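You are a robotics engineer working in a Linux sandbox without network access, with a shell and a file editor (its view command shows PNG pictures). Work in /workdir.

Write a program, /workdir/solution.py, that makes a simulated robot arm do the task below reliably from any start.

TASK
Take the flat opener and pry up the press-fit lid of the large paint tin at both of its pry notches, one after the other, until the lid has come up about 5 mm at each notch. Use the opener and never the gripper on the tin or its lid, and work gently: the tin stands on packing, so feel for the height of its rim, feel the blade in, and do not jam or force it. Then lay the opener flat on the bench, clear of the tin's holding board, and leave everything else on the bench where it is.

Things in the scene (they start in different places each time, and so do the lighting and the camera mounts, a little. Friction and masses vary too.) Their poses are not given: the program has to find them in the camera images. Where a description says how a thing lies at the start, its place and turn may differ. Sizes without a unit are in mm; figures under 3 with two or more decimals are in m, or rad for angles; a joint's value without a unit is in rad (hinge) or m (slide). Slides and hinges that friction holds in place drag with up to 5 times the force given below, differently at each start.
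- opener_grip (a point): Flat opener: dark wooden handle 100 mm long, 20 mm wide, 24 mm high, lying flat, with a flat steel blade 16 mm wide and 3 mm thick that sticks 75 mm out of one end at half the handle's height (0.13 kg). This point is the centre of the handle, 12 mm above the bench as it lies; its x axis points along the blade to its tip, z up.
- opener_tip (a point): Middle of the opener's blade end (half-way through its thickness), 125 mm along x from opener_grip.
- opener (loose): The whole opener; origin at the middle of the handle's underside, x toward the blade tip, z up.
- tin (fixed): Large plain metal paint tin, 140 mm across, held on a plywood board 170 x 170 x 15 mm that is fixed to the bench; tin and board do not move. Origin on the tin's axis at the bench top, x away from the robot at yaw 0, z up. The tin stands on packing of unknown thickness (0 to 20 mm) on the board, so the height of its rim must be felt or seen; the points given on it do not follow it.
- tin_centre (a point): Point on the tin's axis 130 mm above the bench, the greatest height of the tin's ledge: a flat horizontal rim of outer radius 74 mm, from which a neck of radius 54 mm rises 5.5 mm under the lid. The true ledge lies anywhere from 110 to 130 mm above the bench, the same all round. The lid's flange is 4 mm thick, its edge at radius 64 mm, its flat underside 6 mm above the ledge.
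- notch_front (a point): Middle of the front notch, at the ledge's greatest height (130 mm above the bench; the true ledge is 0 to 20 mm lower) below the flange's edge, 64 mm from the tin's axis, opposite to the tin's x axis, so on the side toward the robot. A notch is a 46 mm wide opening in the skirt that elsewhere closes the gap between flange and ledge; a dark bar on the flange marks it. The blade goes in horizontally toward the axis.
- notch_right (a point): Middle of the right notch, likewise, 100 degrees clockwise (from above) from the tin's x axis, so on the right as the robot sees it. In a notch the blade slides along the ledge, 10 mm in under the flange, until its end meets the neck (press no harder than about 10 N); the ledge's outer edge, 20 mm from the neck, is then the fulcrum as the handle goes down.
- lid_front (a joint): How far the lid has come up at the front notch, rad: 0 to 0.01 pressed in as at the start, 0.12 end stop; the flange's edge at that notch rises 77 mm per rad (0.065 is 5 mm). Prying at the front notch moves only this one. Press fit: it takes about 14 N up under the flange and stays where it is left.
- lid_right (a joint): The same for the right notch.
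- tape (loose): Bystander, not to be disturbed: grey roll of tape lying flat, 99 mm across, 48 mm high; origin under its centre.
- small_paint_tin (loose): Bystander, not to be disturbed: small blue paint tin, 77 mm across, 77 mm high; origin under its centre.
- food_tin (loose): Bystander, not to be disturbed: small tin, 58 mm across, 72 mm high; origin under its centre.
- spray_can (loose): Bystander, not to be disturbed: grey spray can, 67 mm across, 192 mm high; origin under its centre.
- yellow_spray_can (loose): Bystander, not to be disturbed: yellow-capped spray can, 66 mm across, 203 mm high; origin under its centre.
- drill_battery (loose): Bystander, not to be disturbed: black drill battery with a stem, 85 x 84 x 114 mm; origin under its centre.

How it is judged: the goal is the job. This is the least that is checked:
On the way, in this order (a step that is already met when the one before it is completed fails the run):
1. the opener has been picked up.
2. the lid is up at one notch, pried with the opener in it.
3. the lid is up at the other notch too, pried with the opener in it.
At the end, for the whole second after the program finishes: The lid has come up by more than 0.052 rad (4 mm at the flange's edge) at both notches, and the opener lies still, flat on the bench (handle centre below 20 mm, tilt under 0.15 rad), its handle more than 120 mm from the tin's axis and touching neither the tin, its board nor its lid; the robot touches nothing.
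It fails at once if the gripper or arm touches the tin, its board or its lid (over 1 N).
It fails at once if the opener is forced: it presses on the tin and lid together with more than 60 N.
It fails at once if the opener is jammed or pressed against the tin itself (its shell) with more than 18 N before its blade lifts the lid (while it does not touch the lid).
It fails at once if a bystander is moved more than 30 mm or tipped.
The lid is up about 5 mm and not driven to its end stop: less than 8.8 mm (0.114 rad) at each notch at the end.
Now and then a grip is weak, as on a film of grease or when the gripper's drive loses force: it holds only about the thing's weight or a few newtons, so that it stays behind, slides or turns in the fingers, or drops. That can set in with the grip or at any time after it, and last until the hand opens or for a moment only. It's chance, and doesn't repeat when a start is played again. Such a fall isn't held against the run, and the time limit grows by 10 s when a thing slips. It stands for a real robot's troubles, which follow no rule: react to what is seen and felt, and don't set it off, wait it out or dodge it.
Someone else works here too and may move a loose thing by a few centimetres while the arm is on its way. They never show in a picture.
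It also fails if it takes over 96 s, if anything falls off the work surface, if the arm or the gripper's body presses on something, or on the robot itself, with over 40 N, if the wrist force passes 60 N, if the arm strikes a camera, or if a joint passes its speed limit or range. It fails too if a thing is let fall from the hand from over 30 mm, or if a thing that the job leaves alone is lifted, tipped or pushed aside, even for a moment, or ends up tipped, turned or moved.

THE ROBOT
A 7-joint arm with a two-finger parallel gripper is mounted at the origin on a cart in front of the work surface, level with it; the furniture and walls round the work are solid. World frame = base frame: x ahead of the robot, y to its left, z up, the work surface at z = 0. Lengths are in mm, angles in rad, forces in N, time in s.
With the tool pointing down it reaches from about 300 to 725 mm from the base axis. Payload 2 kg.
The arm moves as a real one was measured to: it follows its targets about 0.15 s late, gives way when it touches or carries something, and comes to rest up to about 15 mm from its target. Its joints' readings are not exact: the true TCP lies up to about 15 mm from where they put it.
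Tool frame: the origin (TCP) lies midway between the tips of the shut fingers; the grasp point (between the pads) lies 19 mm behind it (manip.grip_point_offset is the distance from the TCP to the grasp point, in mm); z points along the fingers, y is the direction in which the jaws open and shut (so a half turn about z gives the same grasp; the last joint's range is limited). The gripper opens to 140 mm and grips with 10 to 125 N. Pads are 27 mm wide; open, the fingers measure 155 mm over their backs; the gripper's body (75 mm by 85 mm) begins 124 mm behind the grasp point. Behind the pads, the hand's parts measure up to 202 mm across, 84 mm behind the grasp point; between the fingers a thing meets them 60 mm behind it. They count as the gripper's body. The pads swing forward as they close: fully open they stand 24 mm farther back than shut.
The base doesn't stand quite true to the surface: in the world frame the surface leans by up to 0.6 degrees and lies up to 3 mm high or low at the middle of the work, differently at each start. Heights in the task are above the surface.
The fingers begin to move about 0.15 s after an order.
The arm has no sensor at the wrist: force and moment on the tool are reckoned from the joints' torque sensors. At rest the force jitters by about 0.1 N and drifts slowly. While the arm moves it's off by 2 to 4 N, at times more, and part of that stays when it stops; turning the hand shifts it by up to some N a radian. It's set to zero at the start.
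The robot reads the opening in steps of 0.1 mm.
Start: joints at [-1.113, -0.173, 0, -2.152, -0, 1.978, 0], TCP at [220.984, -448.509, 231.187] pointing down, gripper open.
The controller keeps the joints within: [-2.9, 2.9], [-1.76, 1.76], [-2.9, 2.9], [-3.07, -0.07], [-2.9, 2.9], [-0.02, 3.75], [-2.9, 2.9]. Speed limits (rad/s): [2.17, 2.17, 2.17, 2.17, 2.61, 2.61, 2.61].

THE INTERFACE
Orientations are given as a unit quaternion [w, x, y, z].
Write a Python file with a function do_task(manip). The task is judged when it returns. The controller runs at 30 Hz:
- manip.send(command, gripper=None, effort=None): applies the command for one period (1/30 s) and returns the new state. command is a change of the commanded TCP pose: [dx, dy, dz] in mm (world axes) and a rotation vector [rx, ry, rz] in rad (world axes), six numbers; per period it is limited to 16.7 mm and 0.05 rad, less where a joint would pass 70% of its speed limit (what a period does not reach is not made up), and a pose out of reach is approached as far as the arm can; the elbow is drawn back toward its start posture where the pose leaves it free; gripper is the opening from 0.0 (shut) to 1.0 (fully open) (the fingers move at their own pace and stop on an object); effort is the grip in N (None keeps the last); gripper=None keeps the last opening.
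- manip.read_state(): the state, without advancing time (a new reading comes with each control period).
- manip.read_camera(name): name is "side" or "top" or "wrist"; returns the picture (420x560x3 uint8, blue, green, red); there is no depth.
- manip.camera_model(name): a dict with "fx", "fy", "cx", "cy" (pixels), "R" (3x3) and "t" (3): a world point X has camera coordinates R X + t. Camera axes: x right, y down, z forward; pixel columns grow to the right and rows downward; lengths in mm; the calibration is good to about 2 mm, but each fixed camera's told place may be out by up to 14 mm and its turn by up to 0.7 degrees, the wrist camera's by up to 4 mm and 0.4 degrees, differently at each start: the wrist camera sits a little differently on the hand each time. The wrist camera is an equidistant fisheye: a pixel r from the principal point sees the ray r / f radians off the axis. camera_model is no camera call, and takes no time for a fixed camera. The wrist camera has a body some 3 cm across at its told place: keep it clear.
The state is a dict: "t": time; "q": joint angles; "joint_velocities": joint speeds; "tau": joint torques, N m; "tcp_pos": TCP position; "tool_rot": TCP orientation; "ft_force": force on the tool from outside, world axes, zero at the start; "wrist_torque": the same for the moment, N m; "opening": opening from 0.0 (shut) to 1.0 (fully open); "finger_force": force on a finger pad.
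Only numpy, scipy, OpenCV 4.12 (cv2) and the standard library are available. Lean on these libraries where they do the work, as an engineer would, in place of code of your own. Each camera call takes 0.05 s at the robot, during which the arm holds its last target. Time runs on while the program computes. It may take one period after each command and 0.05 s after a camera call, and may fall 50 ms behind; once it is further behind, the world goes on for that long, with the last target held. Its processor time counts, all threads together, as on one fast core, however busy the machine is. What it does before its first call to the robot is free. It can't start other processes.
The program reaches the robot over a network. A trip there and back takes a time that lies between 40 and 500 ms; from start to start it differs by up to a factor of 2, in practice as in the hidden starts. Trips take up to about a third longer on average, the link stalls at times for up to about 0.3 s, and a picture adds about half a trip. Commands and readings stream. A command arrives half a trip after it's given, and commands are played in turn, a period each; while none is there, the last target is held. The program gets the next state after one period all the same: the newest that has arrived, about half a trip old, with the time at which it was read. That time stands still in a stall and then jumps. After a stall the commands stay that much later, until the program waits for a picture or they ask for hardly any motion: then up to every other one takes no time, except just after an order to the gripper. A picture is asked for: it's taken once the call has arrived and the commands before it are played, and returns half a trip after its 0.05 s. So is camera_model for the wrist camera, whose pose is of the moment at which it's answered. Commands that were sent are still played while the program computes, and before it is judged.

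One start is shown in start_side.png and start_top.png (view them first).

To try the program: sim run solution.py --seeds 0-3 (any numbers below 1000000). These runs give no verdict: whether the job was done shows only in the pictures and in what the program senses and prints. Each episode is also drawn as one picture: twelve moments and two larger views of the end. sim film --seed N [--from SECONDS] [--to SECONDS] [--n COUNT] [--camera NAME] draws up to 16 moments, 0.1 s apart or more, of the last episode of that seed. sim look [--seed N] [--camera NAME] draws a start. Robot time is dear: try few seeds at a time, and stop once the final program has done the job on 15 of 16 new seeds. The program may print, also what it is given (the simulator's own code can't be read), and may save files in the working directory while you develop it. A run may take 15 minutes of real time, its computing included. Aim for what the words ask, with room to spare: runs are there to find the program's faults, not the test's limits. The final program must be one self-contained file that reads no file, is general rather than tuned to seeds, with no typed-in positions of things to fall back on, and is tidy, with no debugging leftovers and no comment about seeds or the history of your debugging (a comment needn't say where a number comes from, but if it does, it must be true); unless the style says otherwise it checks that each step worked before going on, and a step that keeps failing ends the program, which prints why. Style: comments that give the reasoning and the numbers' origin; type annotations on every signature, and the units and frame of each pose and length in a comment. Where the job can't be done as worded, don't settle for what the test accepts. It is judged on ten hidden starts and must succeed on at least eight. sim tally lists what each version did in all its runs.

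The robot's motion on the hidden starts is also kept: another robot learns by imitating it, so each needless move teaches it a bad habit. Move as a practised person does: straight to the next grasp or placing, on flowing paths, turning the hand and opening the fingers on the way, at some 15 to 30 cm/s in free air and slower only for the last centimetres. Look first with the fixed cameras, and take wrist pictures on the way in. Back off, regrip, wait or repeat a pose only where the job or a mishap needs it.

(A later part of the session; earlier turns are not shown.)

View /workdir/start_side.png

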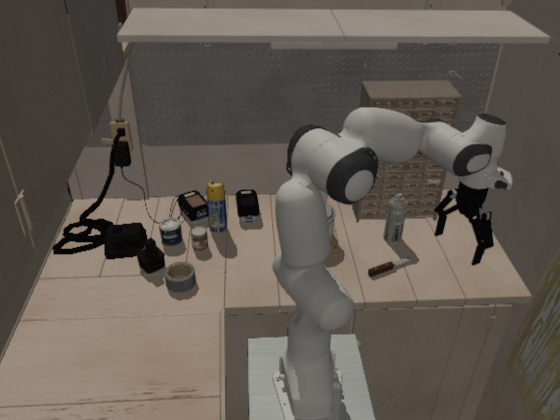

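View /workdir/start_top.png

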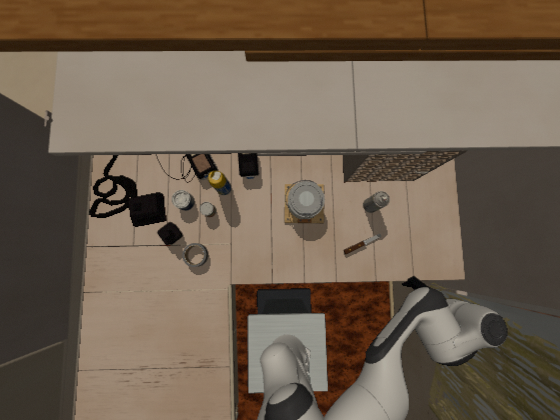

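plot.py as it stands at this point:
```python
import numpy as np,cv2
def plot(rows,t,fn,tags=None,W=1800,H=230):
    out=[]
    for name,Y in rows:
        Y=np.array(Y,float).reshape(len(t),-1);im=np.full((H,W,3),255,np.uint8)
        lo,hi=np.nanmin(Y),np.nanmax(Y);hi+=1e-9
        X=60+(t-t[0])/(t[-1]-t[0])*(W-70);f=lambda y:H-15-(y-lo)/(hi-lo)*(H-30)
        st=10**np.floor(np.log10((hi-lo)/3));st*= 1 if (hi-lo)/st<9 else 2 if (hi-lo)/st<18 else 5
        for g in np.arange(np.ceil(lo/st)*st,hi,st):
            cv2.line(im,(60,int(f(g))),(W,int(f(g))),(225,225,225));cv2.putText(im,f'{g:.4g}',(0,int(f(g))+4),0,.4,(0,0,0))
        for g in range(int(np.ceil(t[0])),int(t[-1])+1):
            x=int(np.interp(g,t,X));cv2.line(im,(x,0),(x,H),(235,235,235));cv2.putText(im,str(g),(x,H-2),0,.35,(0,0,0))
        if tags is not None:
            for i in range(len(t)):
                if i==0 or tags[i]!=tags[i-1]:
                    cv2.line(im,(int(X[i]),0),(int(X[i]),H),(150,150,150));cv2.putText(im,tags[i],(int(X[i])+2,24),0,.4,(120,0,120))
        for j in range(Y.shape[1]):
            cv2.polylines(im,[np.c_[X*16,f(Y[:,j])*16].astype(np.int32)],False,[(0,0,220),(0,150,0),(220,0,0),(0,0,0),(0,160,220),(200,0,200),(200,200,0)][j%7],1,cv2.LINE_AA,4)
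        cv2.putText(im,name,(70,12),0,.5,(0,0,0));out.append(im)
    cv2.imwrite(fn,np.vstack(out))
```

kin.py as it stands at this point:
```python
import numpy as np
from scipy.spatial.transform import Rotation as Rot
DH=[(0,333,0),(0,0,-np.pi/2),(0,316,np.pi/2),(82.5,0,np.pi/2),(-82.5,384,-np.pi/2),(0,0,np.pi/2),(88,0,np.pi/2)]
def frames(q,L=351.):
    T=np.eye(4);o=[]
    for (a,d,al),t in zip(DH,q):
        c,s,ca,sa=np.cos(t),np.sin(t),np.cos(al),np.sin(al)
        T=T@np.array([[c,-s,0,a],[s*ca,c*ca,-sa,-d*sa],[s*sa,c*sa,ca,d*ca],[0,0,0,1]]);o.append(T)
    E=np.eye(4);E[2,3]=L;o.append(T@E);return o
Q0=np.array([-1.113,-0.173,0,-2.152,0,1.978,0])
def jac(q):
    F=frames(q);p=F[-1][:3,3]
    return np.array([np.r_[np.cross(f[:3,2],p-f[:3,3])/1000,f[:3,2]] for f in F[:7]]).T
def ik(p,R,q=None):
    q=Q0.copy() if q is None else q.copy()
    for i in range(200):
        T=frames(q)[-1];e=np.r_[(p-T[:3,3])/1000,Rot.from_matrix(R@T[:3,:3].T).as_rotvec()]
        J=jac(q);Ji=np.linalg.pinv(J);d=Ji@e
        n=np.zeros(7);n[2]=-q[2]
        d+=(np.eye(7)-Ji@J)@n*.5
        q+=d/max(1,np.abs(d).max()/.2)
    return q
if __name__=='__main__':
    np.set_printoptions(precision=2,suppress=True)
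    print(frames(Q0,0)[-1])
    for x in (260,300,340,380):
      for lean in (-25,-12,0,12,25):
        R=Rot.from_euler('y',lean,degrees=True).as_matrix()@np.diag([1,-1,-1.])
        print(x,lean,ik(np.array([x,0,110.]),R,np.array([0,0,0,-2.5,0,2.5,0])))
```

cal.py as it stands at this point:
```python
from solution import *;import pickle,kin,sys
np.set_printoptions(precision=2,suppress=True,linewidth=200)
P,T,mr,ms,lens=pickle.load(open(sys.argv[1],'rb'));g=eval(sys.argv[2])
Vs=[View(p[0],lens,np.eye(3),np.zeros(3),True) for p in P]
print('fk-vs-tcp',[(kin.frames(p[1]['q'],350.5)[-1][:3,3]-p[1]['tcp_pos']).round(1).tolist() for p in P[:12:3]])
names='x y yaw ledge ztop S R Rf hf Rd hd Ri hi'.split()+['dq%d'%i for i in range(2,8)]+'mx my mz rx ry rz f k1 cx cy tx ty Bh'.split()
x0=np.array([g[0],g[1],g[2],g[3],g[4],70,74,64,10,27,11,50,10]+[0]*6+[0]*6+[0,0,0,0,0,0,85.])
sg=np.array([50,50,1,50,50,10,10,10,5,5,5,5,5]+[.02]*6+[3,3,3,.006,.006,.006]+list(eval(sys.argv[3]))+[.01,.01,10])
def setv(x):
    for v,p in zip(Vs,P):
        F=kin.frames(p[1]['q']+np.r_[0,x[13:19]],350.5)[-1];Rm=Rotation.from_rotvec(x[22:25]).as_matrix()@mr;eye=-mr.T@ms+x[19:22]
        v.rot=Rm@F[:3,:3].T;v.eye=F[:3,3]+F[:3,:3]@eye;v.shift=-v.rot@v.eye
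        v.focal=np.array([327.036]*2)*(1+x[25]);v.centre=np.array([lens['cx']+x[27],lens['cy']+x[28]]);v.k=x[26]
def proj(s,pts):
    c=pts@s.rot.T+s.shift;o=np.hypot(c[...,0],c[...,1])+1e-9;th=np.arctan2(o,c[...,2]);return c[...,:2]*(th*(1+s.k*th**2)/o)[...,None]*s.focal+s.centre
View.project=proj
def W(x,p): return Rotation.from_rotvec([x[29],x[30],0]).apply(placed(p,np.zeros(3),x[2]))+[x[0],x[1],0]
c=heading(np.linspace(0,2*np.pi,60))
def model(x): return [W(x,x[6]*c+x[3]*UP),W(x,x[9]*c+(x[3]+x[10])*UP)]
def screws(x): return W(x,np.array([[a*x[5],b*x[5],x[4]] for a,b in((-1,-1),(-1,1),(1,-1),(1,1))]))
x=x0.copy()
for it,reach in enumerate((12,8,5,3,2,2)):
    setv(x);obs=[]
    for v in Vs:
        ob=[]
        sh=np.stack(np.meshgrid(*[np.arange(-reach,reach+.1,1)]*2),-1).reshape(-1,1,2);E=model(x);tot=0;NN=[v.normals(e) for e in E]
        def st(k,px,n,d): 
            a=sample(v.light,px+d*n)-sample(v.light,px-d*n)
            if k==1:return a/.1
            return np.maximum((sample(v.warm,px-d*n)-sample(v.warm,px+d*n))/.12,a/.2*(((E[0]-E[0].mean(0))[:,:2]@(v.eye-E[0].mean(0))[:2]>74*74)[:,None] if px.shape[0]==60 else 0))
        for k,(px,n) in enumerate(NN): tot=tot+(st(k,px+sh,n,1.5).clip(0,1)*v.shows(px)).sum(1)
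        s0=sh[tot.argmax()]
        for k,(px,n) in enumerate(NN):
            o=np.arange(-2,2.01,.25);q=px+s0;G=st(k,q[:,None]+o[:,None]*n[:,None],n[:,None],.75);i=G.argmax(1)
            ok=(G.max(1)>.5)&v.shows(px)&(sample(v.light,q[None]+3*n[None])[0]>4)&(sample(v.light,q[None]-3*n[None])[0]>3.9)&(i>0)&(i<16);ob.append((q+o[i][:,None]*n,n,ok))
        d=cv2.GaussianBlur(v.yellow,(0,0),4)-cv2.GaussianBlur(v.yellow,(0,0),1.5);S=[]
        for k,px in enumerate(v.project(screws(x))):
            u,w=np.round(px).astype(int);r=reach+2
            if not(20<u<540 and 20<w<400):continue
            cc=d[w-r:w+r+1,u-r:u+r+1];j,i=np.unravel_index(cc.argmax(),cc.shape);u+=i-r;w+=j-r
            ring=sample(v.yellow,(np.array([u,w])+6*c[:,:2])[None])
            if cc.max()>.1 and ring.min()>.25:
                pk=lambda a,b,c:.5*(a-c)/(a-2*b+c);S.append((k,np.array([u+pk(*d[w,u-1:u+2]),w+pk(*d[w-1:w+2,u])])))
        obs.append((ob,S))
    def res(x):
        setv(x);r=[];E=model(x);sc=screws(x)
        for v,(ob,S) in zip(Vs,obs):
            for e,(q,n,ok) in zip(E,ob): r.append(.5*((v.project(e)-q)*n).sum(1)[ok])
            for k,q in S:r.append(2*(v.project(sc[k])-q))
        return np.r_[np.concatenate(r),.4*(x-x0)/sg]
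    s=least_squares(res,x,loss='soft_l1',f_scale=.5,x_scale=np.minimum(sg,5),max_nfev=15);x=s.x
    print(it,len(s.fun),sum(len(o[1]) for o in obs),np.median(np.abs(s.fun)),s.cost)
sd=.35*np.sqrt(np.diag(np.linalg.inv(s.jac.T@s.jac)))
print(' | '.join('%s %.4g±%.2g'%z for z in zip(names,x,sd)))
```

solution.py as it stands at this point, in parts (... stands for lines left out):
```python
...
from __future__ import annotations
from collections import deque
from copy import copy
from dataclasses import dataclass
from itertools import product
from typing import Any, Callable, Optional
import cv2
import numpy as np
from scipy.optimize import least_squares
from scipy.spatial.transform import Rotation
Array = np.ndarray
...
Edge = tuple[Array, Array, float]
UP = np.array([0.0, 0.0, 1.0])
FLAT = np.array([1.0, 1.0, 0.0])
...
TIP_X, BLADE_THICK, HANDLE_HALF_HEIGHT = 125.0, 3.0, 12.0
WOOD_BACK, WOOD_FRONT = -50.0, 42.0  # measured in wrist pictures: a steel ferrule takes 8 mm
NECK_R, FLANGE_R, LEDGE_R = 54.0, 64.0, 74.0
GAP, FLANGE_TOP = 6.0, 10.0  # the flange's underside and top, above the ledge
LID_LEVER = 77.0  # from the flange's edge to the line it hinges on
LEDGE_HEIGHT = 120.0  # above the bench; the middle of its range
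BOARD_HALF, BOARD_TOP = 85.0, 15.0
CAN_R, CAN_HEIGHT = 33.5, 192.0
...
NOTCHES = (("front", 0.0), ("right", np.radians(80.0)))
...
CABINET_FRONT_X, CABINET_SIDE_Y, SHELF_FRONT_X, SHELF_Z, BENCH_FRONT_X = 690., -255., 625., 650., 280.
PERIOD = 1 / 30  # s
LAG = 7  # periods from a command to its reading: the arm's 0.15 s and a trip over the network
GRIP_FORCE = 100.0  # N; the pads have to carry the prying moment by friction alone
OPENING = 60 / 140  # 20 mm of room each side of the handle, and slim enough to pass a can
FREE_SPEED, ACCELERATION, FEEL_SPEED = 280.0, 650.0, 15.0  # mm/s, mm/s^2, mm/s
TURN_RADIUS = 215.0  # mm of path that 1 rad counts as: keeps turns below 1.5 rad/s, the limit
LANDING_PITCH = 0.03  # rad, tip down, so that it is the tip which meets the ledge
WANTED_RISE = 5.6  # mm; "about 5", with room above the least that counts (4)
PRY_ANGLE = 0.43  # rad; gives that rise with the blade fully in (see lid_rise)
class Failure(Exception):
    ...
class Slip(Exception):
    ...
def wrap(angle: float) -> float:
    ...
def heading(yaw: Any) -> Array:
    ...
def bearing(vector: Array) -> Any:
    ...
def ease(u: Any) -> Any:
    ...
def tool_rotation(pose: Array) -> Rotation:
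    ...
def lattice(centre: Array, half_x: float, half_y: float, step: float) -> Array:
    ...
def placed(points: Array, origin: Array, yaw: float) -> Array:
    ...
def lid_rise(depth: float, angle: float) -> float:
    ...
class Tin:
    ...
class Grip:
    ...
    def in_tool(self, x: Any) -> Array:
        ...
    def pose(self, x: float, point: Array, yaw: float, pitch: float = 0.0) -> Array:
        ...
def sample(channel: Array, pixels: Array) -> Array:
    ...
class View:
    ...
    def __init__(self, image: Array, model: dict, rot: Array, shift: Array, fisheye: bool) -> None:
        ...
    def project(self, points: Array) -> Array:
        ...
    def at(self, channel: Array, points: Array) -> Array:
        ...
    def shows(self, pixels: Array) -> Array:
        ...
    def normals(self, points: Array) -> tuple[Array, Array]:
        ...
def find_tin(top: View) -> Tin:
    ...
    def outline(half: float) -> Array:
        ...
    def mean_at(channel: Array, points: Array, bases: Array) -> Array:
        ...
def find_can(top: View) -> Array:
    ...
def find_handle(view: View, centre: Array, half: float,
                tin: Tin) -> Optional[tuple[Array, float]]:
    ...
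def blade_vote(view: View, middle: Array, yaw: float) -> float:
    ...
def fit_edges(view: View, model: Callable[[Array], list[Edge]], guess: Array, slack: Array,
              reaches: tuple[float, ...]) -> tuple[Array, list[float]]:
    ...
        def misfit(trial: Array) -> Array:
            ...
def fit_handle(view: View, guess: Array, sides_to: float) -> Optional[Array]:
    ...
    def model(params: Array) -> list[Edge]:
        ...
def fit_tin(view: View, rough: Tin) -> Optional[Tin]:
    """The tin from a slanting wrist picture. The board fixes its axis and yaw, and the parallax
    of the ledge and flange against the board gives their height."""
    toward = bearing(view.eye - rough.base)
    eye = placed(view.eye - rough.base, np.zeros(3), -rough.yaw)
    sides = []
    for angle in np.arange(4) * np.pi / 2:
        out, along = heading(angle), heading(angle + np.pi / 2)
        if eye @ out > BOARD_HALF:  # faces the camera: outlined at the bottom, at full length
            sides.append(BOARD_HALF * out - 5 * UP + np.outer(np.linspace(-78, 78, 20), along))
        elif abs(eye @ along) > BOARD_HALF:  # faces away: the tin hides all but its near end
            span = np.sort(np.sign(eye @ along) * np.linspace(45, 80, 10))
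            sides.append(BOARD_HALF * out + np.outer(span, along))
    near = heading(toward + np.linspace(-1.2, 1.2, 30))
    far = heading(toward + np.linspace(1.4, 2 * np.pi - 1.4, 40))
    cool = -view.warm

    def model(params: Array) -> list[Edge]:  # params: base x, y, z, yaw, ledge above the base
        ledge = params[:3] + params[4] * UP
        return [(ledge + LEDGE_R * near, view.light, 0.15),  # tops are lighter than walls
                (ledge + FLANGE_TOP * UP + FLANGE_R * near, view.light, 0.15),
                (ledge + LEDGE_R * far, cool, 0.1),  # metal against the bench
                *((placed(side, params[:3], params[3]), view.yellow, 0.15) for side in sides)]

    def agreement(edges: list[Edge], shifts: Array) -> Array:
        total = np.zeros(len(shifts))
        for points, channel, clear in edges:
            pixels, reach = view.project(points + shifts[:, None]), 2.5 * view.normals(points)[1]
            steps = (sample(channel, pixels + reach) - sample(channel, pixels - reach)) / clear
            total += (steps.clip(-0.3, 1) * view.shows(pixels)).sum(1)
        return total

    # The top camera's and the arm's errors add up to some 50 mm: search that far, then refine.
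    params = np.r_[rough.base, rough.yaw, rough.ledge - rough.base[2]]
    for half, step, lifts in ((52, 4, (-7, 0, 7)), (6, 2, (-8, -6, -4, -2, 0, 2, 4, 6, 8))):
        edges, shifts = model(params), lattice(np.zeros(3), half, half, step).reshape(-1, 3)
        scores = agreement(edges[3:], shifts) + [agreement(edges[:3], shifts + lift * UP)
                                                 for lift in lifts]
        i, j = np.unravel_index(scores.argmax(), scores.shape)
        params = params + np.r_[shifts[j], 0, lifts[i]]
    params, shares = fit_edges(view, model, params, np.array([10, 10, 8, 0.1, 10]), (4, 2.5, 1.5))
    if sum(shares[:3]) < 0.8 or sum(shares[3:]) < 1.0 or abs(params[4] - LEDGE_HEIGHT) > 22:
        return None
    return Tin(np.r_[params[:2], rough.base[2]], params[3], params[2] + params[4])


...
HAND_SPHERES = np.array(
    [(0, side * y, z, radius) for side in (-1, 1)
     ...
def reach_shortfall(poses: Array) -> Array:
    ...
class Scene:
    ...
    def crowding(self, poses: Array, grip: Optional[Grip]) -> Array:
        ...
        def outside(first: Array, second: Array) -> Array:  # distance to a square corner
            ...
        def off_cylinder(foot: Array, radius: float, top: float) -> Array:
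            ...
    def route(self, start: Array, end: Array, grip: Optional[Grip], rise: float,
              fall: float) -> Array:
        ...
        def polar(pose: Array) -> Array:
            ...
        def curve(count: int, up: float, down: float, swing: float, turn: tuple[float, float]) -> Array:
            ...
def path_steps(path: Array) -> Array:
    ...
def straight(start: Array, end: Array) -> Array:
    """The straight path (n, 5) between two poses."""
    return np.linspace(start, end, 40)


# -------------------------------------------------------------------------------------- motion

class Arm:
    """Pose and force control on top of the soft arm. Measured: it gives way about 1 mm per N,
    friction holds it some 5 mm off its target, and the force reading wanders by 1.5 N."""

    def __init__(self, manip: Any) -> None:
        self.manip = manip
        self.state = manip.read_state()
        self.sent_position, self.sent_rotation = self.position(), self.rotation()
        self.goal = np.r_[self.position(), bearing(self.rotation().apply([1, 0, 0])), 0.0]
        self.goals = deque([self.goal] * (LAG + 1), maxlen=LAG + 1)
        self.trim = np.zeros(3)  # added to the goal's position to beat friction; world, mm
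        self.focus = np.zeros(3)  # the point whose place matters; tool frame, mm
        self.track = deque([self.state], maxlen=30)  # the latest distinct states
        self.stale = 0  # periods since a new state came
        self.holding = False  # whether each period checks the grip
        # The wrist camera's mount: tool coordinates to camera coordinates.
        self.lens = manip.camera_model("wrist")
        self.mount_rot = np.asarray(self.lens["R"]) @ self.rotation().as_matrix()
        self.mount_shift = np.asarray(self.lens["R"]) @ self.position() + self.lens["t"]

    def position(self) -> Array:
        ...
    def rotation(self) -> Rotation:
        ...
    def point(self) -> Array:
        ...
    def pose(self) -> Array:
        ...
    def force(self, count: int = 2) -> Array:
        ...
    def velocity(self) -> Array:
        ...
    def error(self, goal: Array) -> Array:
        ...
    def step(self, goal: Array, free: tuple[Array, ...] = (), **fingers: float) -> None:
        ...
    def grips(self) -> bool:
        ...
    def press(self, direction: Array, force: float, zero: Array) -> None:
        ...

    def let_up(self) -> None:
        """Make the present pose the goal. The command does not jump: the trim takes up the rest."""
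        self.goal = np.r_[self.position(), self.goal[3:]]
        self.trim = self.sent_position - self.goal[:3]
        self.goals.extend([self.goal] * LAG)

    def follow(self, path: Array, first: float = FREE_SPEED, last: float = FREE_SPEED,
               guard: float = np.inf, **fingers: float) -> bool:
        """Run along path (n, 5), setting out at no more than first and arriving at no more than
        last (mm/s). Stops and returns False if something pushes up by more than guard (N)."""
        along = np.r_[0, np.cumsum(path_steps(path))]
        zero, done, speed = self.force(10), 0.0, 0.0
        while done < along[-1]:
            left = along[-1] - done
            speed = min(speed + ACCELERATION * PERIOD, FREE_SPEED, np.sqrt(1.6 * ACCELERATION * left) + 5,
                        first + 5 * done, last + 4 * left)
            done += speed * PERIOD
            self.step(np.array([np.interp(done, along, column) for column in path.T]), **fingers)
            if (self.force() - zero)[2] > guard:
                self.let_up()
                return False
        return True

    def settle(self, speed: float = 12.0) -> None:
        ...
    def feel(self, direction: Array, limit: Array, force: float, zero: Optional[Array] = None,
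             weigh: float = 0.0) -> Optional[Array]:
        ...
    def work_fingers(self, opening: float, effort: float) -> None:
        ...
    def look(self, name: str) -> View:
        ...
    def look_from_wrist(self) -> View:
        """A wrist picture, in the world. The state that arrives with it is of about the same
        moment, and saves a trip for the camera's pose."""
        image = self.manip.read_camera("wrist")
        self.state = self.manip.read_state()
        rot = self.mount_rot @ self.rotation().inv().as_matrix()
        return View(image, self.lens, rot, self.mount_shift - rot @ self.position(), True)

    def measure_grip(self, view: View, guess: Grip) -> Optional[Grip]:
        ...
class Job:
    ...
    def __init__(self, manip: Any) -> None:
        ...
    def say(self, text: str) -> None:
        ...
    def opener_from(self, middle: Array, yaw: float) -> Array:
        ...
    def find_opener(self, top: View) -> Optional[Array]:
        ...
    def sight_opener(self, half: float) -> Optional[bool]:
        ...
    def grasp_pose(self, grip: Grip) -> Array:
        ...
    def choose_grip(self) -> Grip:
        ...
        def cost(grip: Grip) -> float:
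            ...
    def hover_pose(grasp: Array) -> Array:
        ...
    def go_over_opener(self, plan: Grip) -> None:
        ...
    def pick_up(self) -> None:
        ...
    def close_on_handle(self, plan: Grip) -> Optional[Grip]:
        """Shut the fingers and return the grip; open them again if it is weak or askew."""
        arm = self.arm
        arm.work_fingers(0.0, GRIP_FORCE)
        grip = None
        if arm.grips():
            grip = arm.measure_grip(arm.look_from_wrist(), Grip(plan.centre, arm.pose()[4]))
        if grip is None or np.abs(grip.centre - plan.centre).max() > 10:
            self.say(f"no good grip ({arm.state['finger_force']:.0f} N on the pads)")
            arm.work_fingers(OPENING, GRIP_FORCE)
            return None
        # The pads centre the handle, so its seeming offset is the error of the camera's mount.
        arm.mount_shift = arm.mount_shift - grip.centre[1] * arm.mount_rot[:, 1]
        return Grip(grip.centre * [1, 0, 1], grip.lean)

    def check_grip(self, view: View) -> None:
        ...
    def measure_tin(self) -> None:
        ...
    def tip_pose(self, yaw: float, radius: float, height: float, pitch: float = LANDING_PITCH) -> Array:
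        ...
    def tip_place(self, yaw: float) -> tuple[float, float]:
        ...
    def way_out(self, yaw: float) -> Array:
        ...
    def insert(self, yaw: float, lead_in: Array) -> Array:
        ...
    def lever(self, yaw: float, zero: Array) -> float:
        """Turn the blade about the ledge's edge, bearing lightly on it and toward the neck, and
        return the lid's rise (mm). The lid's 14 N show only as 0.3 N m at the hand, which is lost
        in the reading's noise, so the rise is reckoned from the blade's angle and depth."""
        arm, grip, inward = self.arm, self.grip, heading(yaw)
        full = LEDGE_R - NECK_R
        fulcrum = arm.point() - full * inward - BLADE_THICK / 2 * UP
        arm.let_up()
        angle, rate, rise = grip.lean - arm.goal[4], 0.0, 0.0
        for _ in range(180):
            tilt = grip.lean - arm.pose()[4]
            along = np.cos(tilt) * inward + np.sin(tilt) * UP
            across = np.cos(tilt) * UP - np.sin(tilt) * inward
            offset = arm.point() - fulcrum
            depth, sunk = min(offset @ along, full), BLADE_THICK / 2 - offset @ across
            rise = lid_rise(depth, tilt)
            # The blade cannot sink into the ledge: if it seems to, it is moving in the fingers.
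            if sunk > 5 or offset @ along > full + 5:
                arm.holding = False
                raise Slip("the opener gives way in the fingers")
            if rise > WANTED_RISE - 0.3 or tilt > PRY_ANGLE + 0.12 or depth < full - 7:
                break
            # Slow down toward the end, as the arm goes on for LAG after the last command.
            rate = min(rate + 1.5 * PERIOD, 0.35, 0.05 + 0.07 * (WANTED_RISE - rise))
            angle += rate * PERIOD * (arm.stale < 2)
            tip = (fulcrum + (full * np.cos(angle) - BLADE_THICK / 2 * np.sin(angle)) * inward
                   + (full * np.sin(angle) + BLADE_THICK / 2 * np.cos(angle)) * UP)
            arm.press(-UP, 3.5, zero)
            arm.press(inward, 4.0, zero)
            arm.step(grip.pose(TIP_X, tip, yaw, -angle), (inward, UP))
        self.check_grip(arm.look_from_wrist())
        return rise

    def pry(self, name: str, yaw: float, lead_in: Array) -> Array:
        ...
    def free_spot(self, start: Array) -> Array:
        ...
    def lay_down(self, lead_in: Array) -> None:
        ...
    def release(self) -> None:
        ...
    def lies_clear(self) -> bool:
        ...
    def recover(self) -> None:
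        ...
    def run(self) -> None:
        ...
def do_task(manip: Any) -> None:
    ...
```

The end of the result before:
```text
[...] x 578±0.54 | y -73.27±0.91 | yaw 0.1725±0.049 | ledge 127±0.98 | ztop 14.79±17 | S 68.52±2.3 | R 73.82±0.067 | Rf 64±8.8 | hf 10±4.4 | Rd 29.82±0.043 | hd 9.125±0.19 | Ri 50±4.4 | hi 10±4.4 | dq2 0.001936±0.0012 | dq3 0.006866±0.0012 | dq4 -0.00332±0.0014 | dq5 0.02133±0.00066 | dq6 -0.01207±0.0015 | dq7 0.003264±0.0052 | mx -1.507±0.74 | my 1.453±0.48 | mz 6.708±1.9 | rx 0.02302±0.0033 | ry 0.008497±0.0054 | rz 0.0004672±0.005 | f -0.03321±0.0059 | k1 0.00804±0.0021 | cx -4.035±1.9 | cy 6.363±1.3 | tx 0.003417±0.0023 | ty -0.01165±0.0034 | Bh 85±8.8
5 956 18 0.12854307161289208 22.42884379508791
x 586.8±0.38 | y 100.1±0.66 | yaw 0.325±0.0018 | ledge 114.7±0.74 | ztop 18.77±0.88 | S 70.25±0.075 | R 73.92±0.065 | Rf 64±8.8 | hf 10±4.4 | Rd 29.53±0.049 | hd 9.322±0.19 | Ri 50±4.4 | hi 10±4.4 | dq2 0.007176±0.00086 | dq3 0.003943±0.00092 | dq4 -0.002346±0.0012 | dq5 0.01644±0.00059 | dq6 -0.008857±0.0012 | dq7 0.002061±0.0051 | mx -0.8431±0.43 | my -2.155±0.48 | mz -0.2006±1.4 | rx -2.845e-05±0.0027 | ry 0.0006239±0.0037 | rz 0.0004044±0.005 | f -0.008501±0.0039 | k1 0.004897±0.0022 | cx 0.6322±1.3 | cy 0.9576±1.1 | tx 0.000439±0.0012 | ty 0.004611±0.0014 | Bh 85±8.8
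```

```bash
cd /workdir; python3 - <<'E'
s=open('p4.py').read()
i=s.index('[(-125,195');j=s.index(']:',i)
s=s[:i]+'[(-125,195,175,80,.2),(-100,130,230,0,.1),(-100,170,190,80,.3),(-125,150,230,90,.0),(-180,190,175,90,.2),(-100,20,230,180,.1),(-150,150,230,260,0),(-180,190,175,270,.2)'+s[j:]
open('p4.py','w').write(s)
s=open('cal.py').read()
s=s.replace("g=eval(sys.argv[2])","g=eval(sys.argv[2])\nif g is None:\n    p=P[0];t=fit_tin(View(p[0],lens,p[2]['R'],p[2]['t'],True),Tin(T['base']+5*UP,T['yaw'],125));print(t);g=(t.base[0]-4,t.base[1]+10,t.yaw,t.ledge+2,18)")
s=s.replace("70,74,64,10,27,11","70,74,64,10,29.6,9.5").replace("for z in zip(names,x,sd))","for z in zip(names,x,sd) if z[0] not in 'Rf hf Ri hi f k1 cx cy Bh'.split())")
open('cal.py','w').write(s)
E
sim run p4.py --seeds 1,2,3,6 | tee o.txt | grep -v peaks; for f in $(grep -o 'd/c_.*pk' o.txt); do python3 cal.py $f None "1e-6,1e-6,1e-4,1e-4" | tail -2; done
```

```text
seed 1: ran (22.42 s, 0.06 s of it while the program computed)
  printed:
    d/c_59.pk
seed 2: ran (23.27 s, 0.07 s of it while the program computed)
  printed:
    d/c_-61.pk
seed 3: ran (22.78 s, 0.26 s of it while the program computed)
  printed:
    d/c_59.pk
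seed 6: ran (22.22 s, 0.12 s of it while the program computed)
  printed:
    d/c_-43.pk
seed 1 drawn, picture: /workdir/pics/film_29_1.png
seed 2 drawn, picture: /workdir/pics/film_29_2.png
seed 3 drawn, picture: /workdir/pics/film_29_3.png
seed 6 drawn, picture: /workdir/pics/film_29_6.png
4 run
5 922 13 0.12510376910257046 18.030550059038504
x 619.6±0.38 | y 42.22±0.96 | yaw -0.297±0.0022 | ledge 125.7±0.93 | ztop 20.67±0.98 | S 70.06±0.078 | R 73.69±0.061 | Rd 29.7±0.042 | hd 9.537±0.16 | dq2 0.001084±0.0014 | dq3 0.006303±0.0013 | dq4 -0.003269±0.0012 | dq5 0.01678±0.00059 | dq6 -0.01044±0.001 | dq7 0.008714±0.0051 | mx -2.453±0.26 | my -3.239±0.41 | mz -2.212±0.49 | rx -0.002945±0.00068 | ry -0.001571±0.0012 | rz -0.0004985±0.005 | tx -0.0008057±0.0011 | ty 0.006318±0.0015
5 917 14 0.13384204182927256 21.862418733613755
x 541.5±0.44 | y -61.1±0.66 | yaw -0.5542±0.002 | ledge 122.1±1 | ztop 22.57±1.1 | S 70.01±0.086 | R 73.73±0.06 | Rd 29.78±0.044 | hd 9.889±0.18 | dq2 0.0006992±0.0018 | dq3 0.005505±0.001 | dq4 -0.00346±0.0014 | dq5 0.01769±0.00074 | dq6 -0.01008±0.0013 | dq7 0.001491±0.0051 | mx -4.576±0.33 | my -1.049±0.44 | mz -6.225±0.52 | rx -9.207e-05±0.00091 | ry 0.004296±0.0012 | rz 0.0007926±0.005 | tx 0.006757±0.0013 | ty -0.003961±0.0016
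5 922 13 0.12510376910257046 18.030550059038504
x 619.6±0.38 | y 42.22±0.96 | yaw -0.297±0.0022 | ledge 125.7±0.93 | ztop 20.67±0.98 | S 70.06±0.078 | R 73.69±0.061 | Rd 29.7±0.042 | hd 9.537±0.16 | dq2 0.001084±0.0014 | dq3 0.006303±0.0013 | dq4 -0.003269±0.0012 | dq5 0.01678±0.00059 | dq6 -0.01044±0.001 | dq7 0.008714±0.0051 | mx -2.453±0.26 | my -3.239±0.41 | mz -2.212±0.49 | rx -0.002945±0.00068 | ry -0.001571±0.0012 | rz -0.0004985±0.005 | tx -0.0008057±0.0011 | ty 0.006318±0.0015
5 772 10 0.12360294757184345 15.396800565209737
x 544.9±0.46 | y -37.05±0.78 | yaw 0.1247±0.0024 | ledge 135.4±0.9 | ztop 28.48±0.98 | S 69.94±0.094 | R 73.68±0.07 | Rd 29.62±0.05 | hd 9.362±0.16 | dq2 0.003904±0.0014 | dq3 0.007215±0.0012 | dq4 0.004189±0.0015 | dq5 0.01506±0.00082 | dq6 -0.01482±0.0013 | dq7 0.007832±0.0052 | mx -0.4327±0.31 | my 0.8032±0.43 | mz -2.25±0.5 | rx -0.005291±0.00087 | ry -0.002723±0.0013 | rz -0.001459±0.0051 | tx 0.0004364±0.0016 | ty 0.008485±0.0015
```

```bash
cd /workdir; cat > v4.py <<'E'
from plot import *;from solution import *;import kin,pickle
rows=[]
Kx=np.diag([750,750,750,15,15,15.]);Kq=np.diag([40,30,50,25,35,25,10.])
L,P=pickle.load(open('d/e1.pk','rb'));g=lambda k:np.array([l[k] for l in L]);t=g('t');E=[]
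for i,l in enumerate(L):
    c=L[max(i-5,0)]
    e=-np.r_[(l['tcp_pos']-c['cp'])/1000,(Rotation.from_quat(l['tool_rot'],scalar_first=True)*Rotation.from_quat(c['cR']).inv()).as_rotvec()]
    J=kin.jac(l['q']);dq=np.linalg.pinv(J)@e;o=[]
    for Lf in (107,351):
        F=kin.frames(l['q'],Lf);p=F[-1][:3,3];Jf=np.array([np.r_[np.cross(f[:3,2],p-f[:3,3])/1000,f[:3,2]] for f in F[:7]]).T
        o.append((Jf.T@Kx@Jf+Kq)@dq)
    E.append(o)
E=np.array(E)[180:];t=t[180:];v=np.gradient(g('q'),axis=0)[180:]*30
plot([(f'joint {j+1}',np.clip(np.c_[E[:,0,j],E[:,1,j],np.clip(v[:,j]*200,-1,1)],-3,3)) for j in [0,1,3,4,5,6]],t,'m.png',g('tag')[180:])
import glob
for f in sorted(glob.glob('d/st*.pk')):
    im=pickle.load(open(f,'rb'))[1][2][1][...,0].astype(float);r=[]
    pr=im[218:240,376:386].mean(1);d=-np.diff(pr);k=d.argmax();w=d[k-1:k+2].clip(0);r.append(218.5+k+(w[2]-w[0])/w.sum())
    pr=im[240:255,365:385].mean(0);d=-np.diff(pr);k=d.argmax();w=d[k-1:k+2].clip(0);r.append(365.5+k+(w[2]-w[0])/w.sum())
    print(f,np.round(r,1))
E
python3 v4.py
```

View /workdir/m.png

```text
d/st14.pk [226.5 372.2]
d/st19.pk [225.6 367.7]
d/st20.pk [224.6 371.6]
d/st23.pk [227.5 373.3]
Traceback (most recent call last):
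  File "/workdir/v4.py", line 18, in <module>
    pr=im[218:240,376:386].mean(1);d=-np.diff(pr);k=d.argmax();w=d[k-1:k+2].clip(0);r.append(218.5+k+(w[2]-w[0])/w.sum())
                                                                                                      ~^^^
IndexError: index 2 is out of bounds for axis 0 with size 0
```

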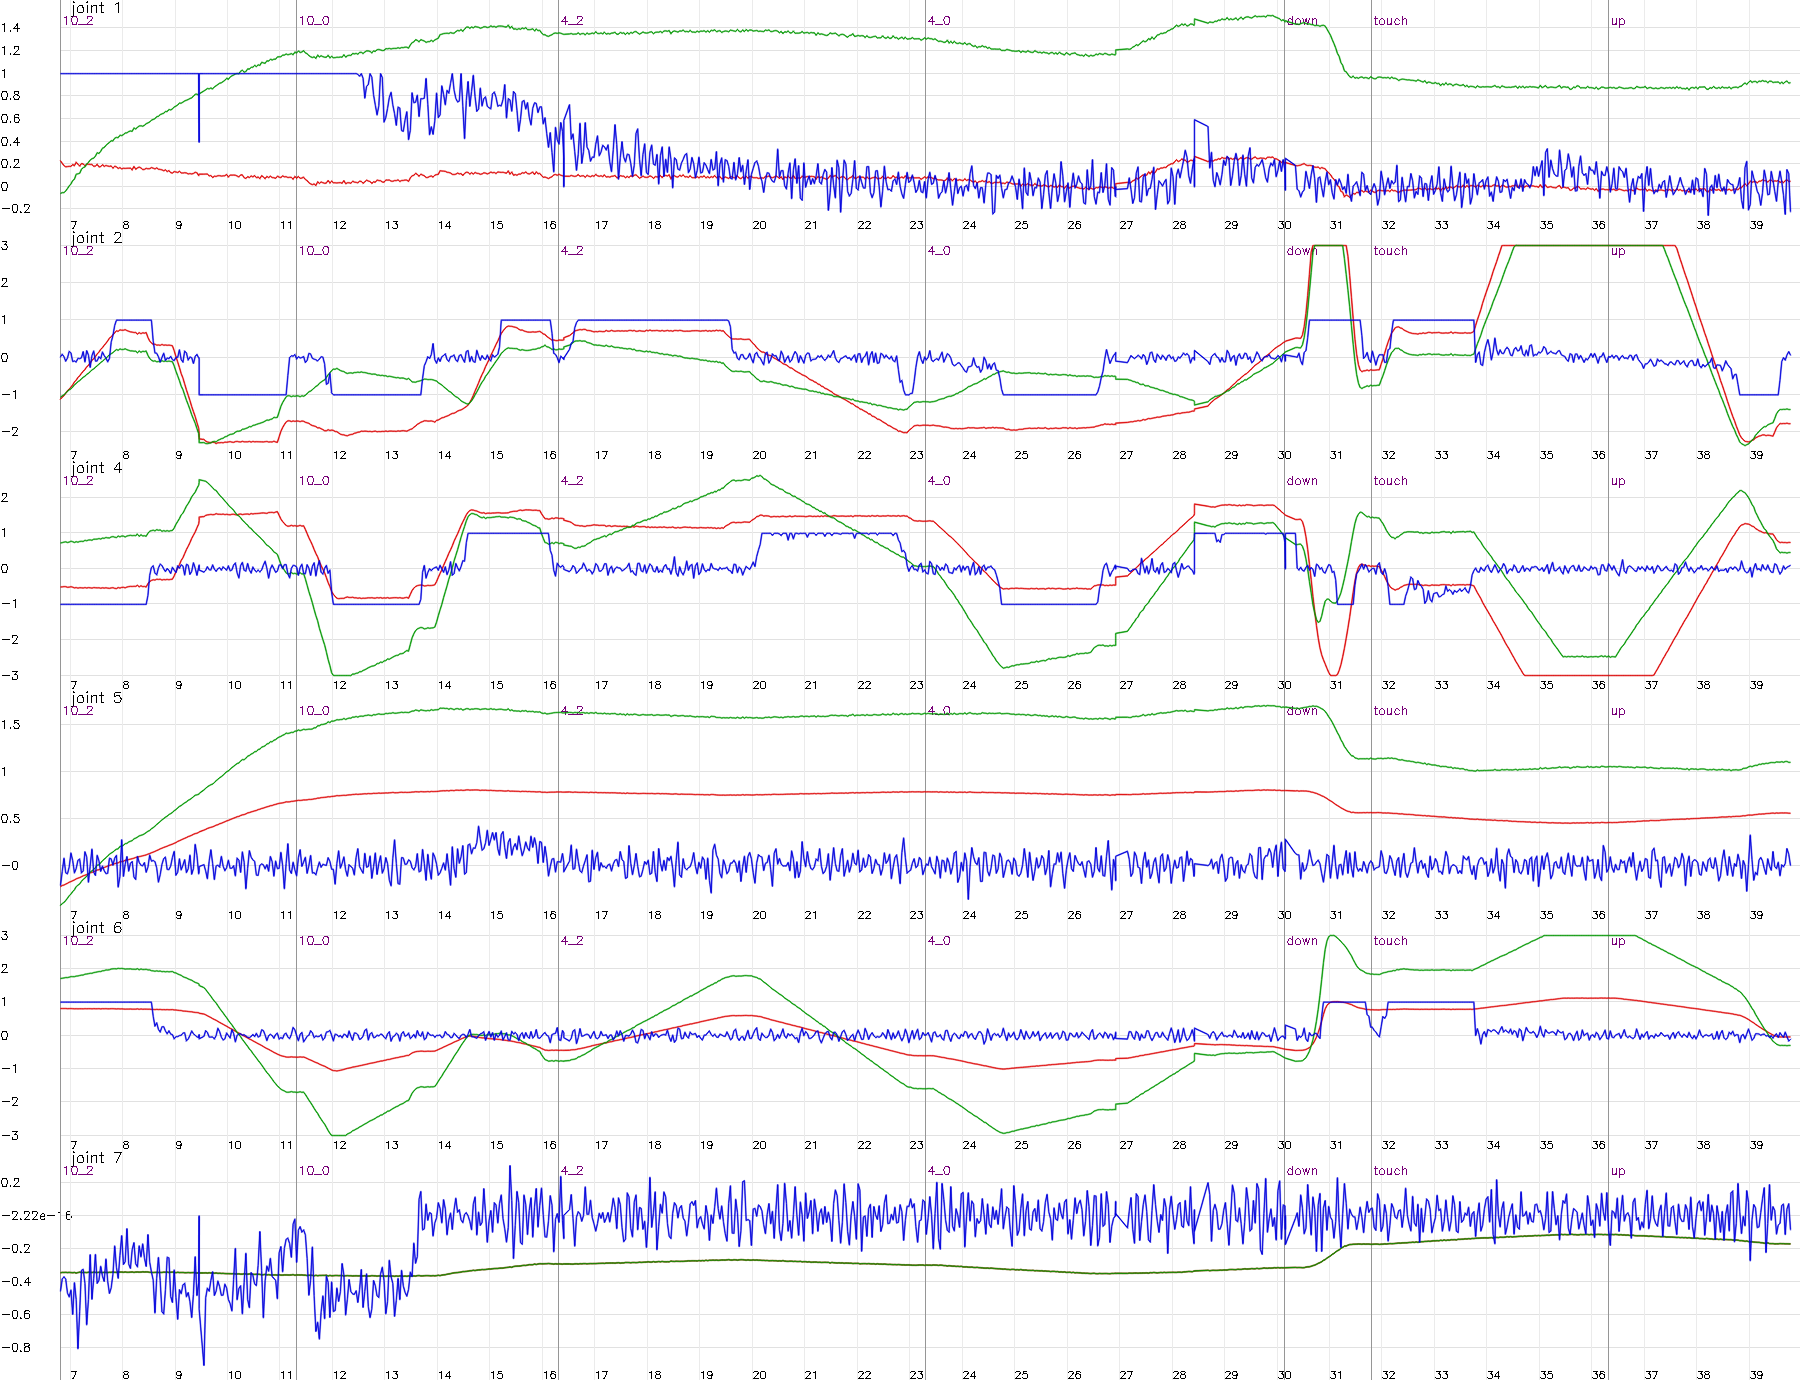

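```bash
cd /workdir; python3 cal.py d/c_59.pk None "1e-6,1e-6,1e-4,1e-4" | grep fk-; python3 - <<'E'
s=open('solution.py').read()
i=s.index('class Arm:');j=s.index('    def follow(')
s=s[:i]+'''# The Franka's links (modified Denavit-Hartenberg: a, d in mm; alpha in rad), up to its flange.
LINKS = ((0, 333, 0), (0, 0, -np.pi / 2), (0, 316, np.pi / 2), (82.5, 0, np.pi / 2),
         (-82.5, 384, -np.pi / 2), (0, 0, np.pi / 2), (88, 107, np.pi / 2))
# Calibration, from bundle adjustments of wrist pictures of the tin: what the joints' readings lack
# (rad; about 0.003 more varies), and the wrist camera's place less its told one (tool frame, mm).
JOINT_OFFSETS = np.array([0.0, 0.003, 0.006, -0.002, 0.017, -0.011, 0.004])
CAMERA_OFFSET = np.array([-3.0, -1.0, -2.0])
# The arm's spring: at the flange (N/m, N m/rad) and in the joints (N m/rad). These are the usual
# impedance gains of such an arm; with them, logs of slow moves show a constant friction per joint.
FLANGE_SPRING = np.diag([750.0, 750, 750, 15, 15, 15])
JOINT_SPRING = np.diag([40.0, 30, 50, 25, 35, 25, 10])
FRICTION = np.array([0.7, 1.3, 0.7, 1.1, 0.8, 0.9, 0.35])  # N m
COMP, SPAN, GAIN = 0.75, 0.005, 1.5


def jacobians(joints: Array, tcp: Array) -> tuple[Array, Array]:
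    """Jacobians (6, 7) at the TCP (given, world; rows in mm and rad) and the flange (m and rad)."""
    frame, axes, origins = np.eye(4), [], []
    for (a, d, alpha), angle in zip(LINKS, joints):
        c, s, ca, sa = np.cos(angle), np.sin(angle), np.cos(alpha), np.sin(alpha)
        frame = frame @ np.array([[c, -s, 0, a], [s * ca, c * ca, -sa, -d * sa],
                                  [s * sa, c * sa, ca, d * ca], [0, 0, 0, 1]])
        axes.append(frame[:3, 2])
        origins.append(frame[:3, 3])
    return (np.c_[np.cross(axes, tcp - np.array(origins)), axes].T,
            np.c_[np.cross(axes, frame[:3, 3] - np.array(origins)) / 1000, axes].T)


class Arm:
    """Pose and force control on top of the soft arm. Measured: it gives way by 1 mm per N or more,
    friction holds it up to 8 mm off its target, and the force reading wanders by 1.5 N."""

    def __init__(self, manip: Any) -> None:
        self.manip = manip
        self.track: deque[dict] = deque(maxlen=30)  # the latest distinct states
        self.take(manip.read_state())
        self.sent = (np.array(self.state["tcp_pos"], float),
                     Rotation.from_quat(self.state["tool_rot"], scalar_first=True))
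        yaw, lean, _ = self.rotation.as_euler("ZYX")
        self.goal = np.r_[self.position, yaw, lean]
        self.goals = deque([self.goal] * (LAG + 1), maxlen=LAG + 1)
        self.aim = (self.goal[:3], tool_rotation(self.goal))  # the goal with its trim
        self.trim = np.zeros(3)  # added to the goal's position by feedback; world, mm
        self.drag = np.zeros(7)  # which way each joint is being moved, -1 to 1
        self.focus = np.zeros(3)  # the point whose place matters; tool frame, mm
        self.holding = False  # whether each period checks the grip
        # The wrist camera's mount: tool coordinates to camera coordinates.
        self.lens = manip.camera_model("wrist")
        rot = np.asarray(self.lens["R"])
        self.mount_rot = rot @ self.sent[1].as_matrix()
        self.mount_shift = rot @ self.sent[0] + self.lens["t"] - self.mount_rot @ CAMERA_OFFSET

    def take(self, state: dict) -> None:
        """Take in a state: position (mm) and rotation become the calibrated TCP in the world."""
        self.state = state
        if self.track and state["t"] <= self.track[-1]["t"]:
            self.stale += 1  # periods since a new state came
            return
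        self.stale = 0
        self.track.append(state)
        self.jacobian, at_flange = jacobians(state["q"], state["tcp_pos"])
        self.spring = at_flange.T @ FLANGE_SPRING @ at_flange + JOINT_SPRING
        twist = self.jacobian @ JOINT_OFFSETS
        self.position = state["tcp_pos"] + twist[:3]
        self.rotation = (Rotation.from_rotvec(twist[3:])
                         * Rotation.from_quat(state["tool_rot"], scalar_first=True))

    def point(self) -> Array:
        """The focus, world, mm."""
        return self.position + self.rotation.apply(self.focus)

    def lean(self) -> float:
        """The hand's measured lean, rad."""
        return self.rotation.as_euler("ZYX")[1]

    def force(self, count: int = 2) -> Array:
        """Mean of the latest count force readings, world, N."""
        return np.mean([state["ft_force"] for state in list(self.track)[-count:]], axis=0)

    def velocity(self) -> Array:
        """Of the TCP over the last 0.1 s, world, mm/s."""
        old, new = self.track[max(len(self.track) - 4, 0)], self.track[-1]
        return np.subtract(new["tcp_pos"], old["tcp_pos"]) / max(new["t"] - old["t"], PERIOD)

    def error(self, goal: Array) -> Array:
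        """From the focus to where goal would have it, world, mm."""
        return goal[:3] + tool_rotation(goal).apply(self.focus) - self.point()

    def step(self, goal: Array, free: tuple[Array, ...] = (), **fingers: float) -> None:
        """Command goal for one period. At low speed the trim integrates the focus's error, except
        along the unit vectors in free, where contact rules; at high speed it fades."""
        self.goal = goal
        self.goals.append(goal)
        if self.stale < 2:
            speed = path_steps(np.array([self.goals[0], goal]))[0] / (LAG * PERIOD)
            slow = 1 / (1 + (speed / 60) ** 4)
            change = GAIN * slow * self.error(self.goals[0]).clip(-6, 6) - 2 * (1 - slow) * self.trim
            for direction in free:
                change -= direction * (change @ direction)
            self.trim = (self.trim + PERIOD * change).clip(-25, 25)
        # Friction acts like backlash in every joint. Lead each joint by most of it, the way it is
        # asked to go; too much would make it hunt.
        aim = (goal[:3] + self.trim, tool_rotation(goal))
        move = np.r_[aim[0] - self.aim[0], (aim[1] * self.aim[1].inv()).as_rotvec()]
        self.drag = (self.drag + np.linalg.pinv(self.jacobian) @ move / SPAN).clip(-1, 1)
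        lead = np.linalg.solve(self.spring, COMP * FRICTION * self.drag)
        twist = self.jacobian @ (lead - JOINT_OFFSETS)
        self.aim = aim
        # Stay within what a period may take (16.7 mm, 0.05 rad), or the rest would be lost.
        shift = aim[0] + twist[:3] - self.sent[0]
        turn = (Rotation.from_rotvec(twist[3:]) * aim[1] * self.sent[1].inv()).as_rotvec()
        share = 1 / max(1, np.linalg.norm(shift) / 15, np.linalg.norm(turn) / 0.048)
        self.sent = (self.sent[0] + share * shift, Rotation.from_rotvec(share * turn) * self.sent[1])
        self.take(self.manip.send([*(share * shift), *(share * turn)], **fingers))
        if self.holding and not self.grips():
            self.holding = False
            raise Slip(f"the fingers hold {self.state['opening'] * 140:.1f} mm "
                       f"with {self.state['finger_force']:.0f} N")

    def grips(self) -> bool:
        """Whether the fingers press firmly on something as wide as the handle (20 mm, less
        5 mm by which the pads give)."""
        return 11 < self.state["opening"] * 140 < 25 and self.state["finger_force"] > GRIP_FORCE / 2

    def press(self, direction: Array, force: float, zero: Array) -> None:
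        """Trim toward pushing along direction with force (N); zero is the reading in free air."""
        if self.stale < 2:
            excess = (zero - self.force()) @ direction - force
            self.trim = self.trim - direction * np.clip(1.5 * excess, -6, 20) * PERIOD

    def rebase(self, keep_pressing: bool = False) -> None:
        """Make the present position the goal, and either go on pressing as before or let up."""
        self.goal = np.r_[self.position, self.goal[3:]]
        self.trim = (self.aim[0] - self.position) * keep_pressing
        self.goals.extend([self.goal] * LAG)

'''+s[j:]
s=s.replace("self.state = self.manip.read_state()","self.take(self.manip.read_state())").replace("rotation()","rotation").replace("position()","position").replace("arm.pose()[4]","arm.lean()").replace("let_up()","rebase()")
s=s.replace("""        arm.rebase()
        angle, rate""","""        arm.rebase(keep_pressing=True)
        angle, rate""")
s=s.replace("sides.append(BOARD_HALF * out + np.outer(span, along))","sides.append(BOARD_HALF * out + BOARD_TOP * UP + np.outer(span, along))")
s=s.replace("BOARD_HALF * out - 5 * UP + np","BOARD_HALF * out + np").replace("[10, 10, 8, 0.1, 10]","[10, 10, 4, 0.1, 10]").replace("LEDGE_HEIGHT) > 22","LEDGE_HEIGHT) > 17").replace("Tin(np.r_[params[:2], rough.base[2]], params[3]","Tin(params[:3], params[3]")
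open('solution.py','w').write(s)
E
cat > fake.py <<'E'
import numpy as np,kin,solution as S
from solution import *
class Fake:
    def __init__(s,q,fs,delay):
        s.q=q.copy();s.qc=q.copy();s.f=S.FRICTION*fs;s.t=0;s.buf=[q.copy()]*delay;T=kin.frames(q,350.5)[-1];s.p=T[:3,3].copy();s.R=Rotation.from_matrix(T[:3,:3]);s.v=np.zeros(7)
    def read_state(s):
        T=kin.frames(s.q,350.5)[-1];return dict(t=s.t,q=s.q.copy(),tcp_pos=T[:3,3],tool_rot=Rotation.from_matrix(T[:3,:3]).as_quat(scalar_first=True),ft_force=np.zeros(3),opening=.1,finger_force=100)
    def camera_model(s,n): return dict(R=np.eye(3),t=np.zeros(3))
    def send(s,c,**k):
        s.p=s.p+c[:3];s.R=Rotation.from_rotvec(c[3:])*s.R
        for i in range(2):
            T=kin.frames(s.qc,350.5)[-1];J=kin.jac(s.qc);Ji=np.linalg.pinv(J)
            s.qc=s.qc+Ji@np.r_[(s.p-T[:3,3])/1000,(s.R*Rotation.from_matrix(T[:3,:3]).inv()).as_rotvec()]+(np.eye(7)-Ji@J)@(kin.Q0*[0,1,1,1,1,1,0]-s.qc*[0,1,1,1,1,1,0])*.02*(i==0)
        s.buf.append(s.qc.copy());qc=s.buf.pop(0);_,J=jacobians(s.q,s.p)
        K=J.T@S.FLANGE_SPRING@J+S.JOINT_SPRING;B=J.T@np.diag([37,37,37,2,2,2.])@J+np.diag([4,6,5,5,3,2,1.]);M=J.T@np.diag([4,4,4,.03,.03,.02])@J+np.diag([.5,.6,.4,.4,.1,.1,.1])
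        h=1/60;A=M/h+B+h*K
        for _ in range(2):
            r=K@(qc-s.q)+np.array([0,.65,0,-.45,0,0,0])+M@s.v/h;v=s.v.copy()
            for it in range(12):
                for i in range(7):
                    x=r[i]-A[i]@v+A[i,i]*v[i];v[i]=np.sign(x)*max(abs(x)-s.f[i],0)/A[i,i]
            s.v=v;s.q=s.q+h*v
        s.t+=1/30;return s.read_state()
def trial(k):
    rng=np.random.default_rng(k);tin=Tin(np.array([rng.uniform(500,670),rng.uniform(-80,180),0]),rng.uniform(-.5,.4),120);sc=Scene(tin,np.array([650,-480,0.]));g=Grip(np.array([-20,0,5.]),.25)
    side=tin.yaw/2-np.radians(125);p=np.r_[tin.base+195*heading(side)+175*UP,side+np.pi/2,.25]
    m=Fake(kin.ik(p[:3],tool_rotation(p).as_matrix(),np.array([0,0,0,-2.2,0,2.2,0.])),rng.uniform(.7,1.3,7),rng.integers(3,6));a=Arm(m);a.focus=g.in_tool(125.);out=[]
    tp=lambda y,r,h,pi=.03:g.pose(125.,tin.base-r*heading(y)+(121.5+h)*UP,y,pi)
    for y in (tin.yaw,tin.yaw+1.4):
        a.follow(sc.route(a.goal,tp(y,69,18),g,0,35),first=40,last=15);E=[]
        rad=lambda:(tin.base-a.point())@heading(y)
        while a.point()[2]>121.5:
            a.step(a.goal-[0,0,.5,0,0],(UP,))
            if a.point()[2]<133:E.append(rad()-69)
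        e1=np.abs(E).max();e2=abs(E[-1]);a.rebase(True);E=[]
        for i in range(45):a.step(a.goal+np.r_[.45*heading(y),0,0],(heading(y),UP));E.append(a.error(a.goal))
        e3=np.abs(np.array(E)@heading(y+np.pi/2)).max();e4=np.ptp(np.array(E)[:,2])
        a.settle();a.rebase(True);t0=a.point();E=[]
        for i in range(50):a.step(g.pose(125.,t0,y,.03-min(i*.0105,.48)),(heading(y),UP));E.append(a.point()-t0)
        E=np.abs(np.array(E)@np.array([heading(y),heading(y+np.pi/2),UP]).T).max(0);out.append([e1,e2,e3,e4,*E])
        a.rebase();a.follow(straight(a.goal,tp(y,90,5,-.2)),first=40)
    return np.ravel(out)
def cfg(c):
    S.COMP,S.SPAN,S.GAIN,S.LAG=c;r=np.array([trial(k) for k in range(12)]);return c,r.mean(0),r.max(0)
if __name__=='__main__':
    import multiprocessing as mp,sys
    np.set_printoptions(precision=1,suppress=True,linewidth=200)
    for c,a,b in mp.Pool(4).imap(cfg,eval(sys.argv[1])):print(c,'\n ',a,'\n ',b)
E
OMP_NUM_THREADS=1 python3 fake.py "[(0,.005,2.5,7),(0,.005,1.2,7),(.75,.005,1.5,7),(.75,.002,1.5,7),(.75,.012,1.5,7),(.75,.005,.8,7),(.95,.005,1.,7),(.6,.005,1.5,7)]"
```

```text
fk-vs-tcp [[0.0, -0.0, 0.4], [0.0, -0.0, 0.4], [0.0, 0.0, 0.4]]
(0, 0.005, 2.5, 7) 
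  [1.1 0.6 1.8 3.6 2.4 3.7 6.8 0.7 0.5 2.2 3.9 4.4 7.5 3.8] 
  [ 1.4  1.4  2.4  4.3  4.2  6.5  9.   1.8  1.3  3.   5.4  8.8 10.2  6.3]
(0, 0.005, 1.2, 7) 
  [1.5 0.2 2.  3.6 4.9 4.6 8.6 0.8 0.4 2.7 3.4 4.6 7.7 3.9] 
  [ 2.9  0.5  2.7  4.4  7.3  7.5 10.8  1.6  1.6  5.2  5.5  9.5 10.5  7. ]
(0.75, 0.005, 1.5, 7) 
  [0.3 0.1 1.5 2.9 2.8 2.4 4.2 0.6 0.4 1.4 3.2 3.5 3.6 2.3] 
  [0.8 0.2 2.9 3.4 6.2 3.8 6.  2.  1.7 2.7 3.7 5.7 4.6 3.6]
(0.75, 0.002, 1.5, 7) 
  [0.4 0.1 2.1 2.8 2.5 2.7 4.4 0.6 0.5 1.6 3.  3.4 3.5 2.2] 
  [0.9 0.4 4.  3.4 6.1 3.9 6.2 2.2 1.8 3.5 3.6 5.9 4.6 3.6]
(0.75, 0.012, 1.5, 7) 
  [0.4 0.1 1.4 3.1 2.5 2.  3.9 0.6 0.4 1.8 3.6 3.5 3.9 2.4] 
  [0.8 0.2 3.  3.6 5.5 3.6 5.7 2.1 1.6 2.9 4.7 6.5 5.3 4.2]
(0.75, 0.005, 0.8, 7) 
  [1.  0.4 1.7 2.9 2.6 2.4 4.7 0.9 0.6 1.5 3.2 3.4 3.7 2.4] 
  [1.9 0.8 3.6 3.4 5.8 3.7 6.5 2.3 2.3 2.6 3.6 5.7 4.9 4.1]
(0.95, 0.005, 1.0, 7) 
  [0.7 0.2 1.6 2.8 3.1 2.4 3.8 0.8 0.6 1.5 3.1 3.2 3.1 2.3] 
  [1.3 0.4 4.6 3.3 6.9 4.2 5.1 2.2 2.2 2.4 4.2 5.  5.  3.6]
(0.6, 0.005, 1.5, 7) 
  [0.4 0.1 1.7 3.  2.3 2.6 5.  0.6 0.4 1.6 3.3 3.6 4.4 2.4] 
  [0.9 0.5 3.3 3.5 5.4 4.1 7.1 2.  2.  3.1 4.  6.5 5.8 3.8]
```

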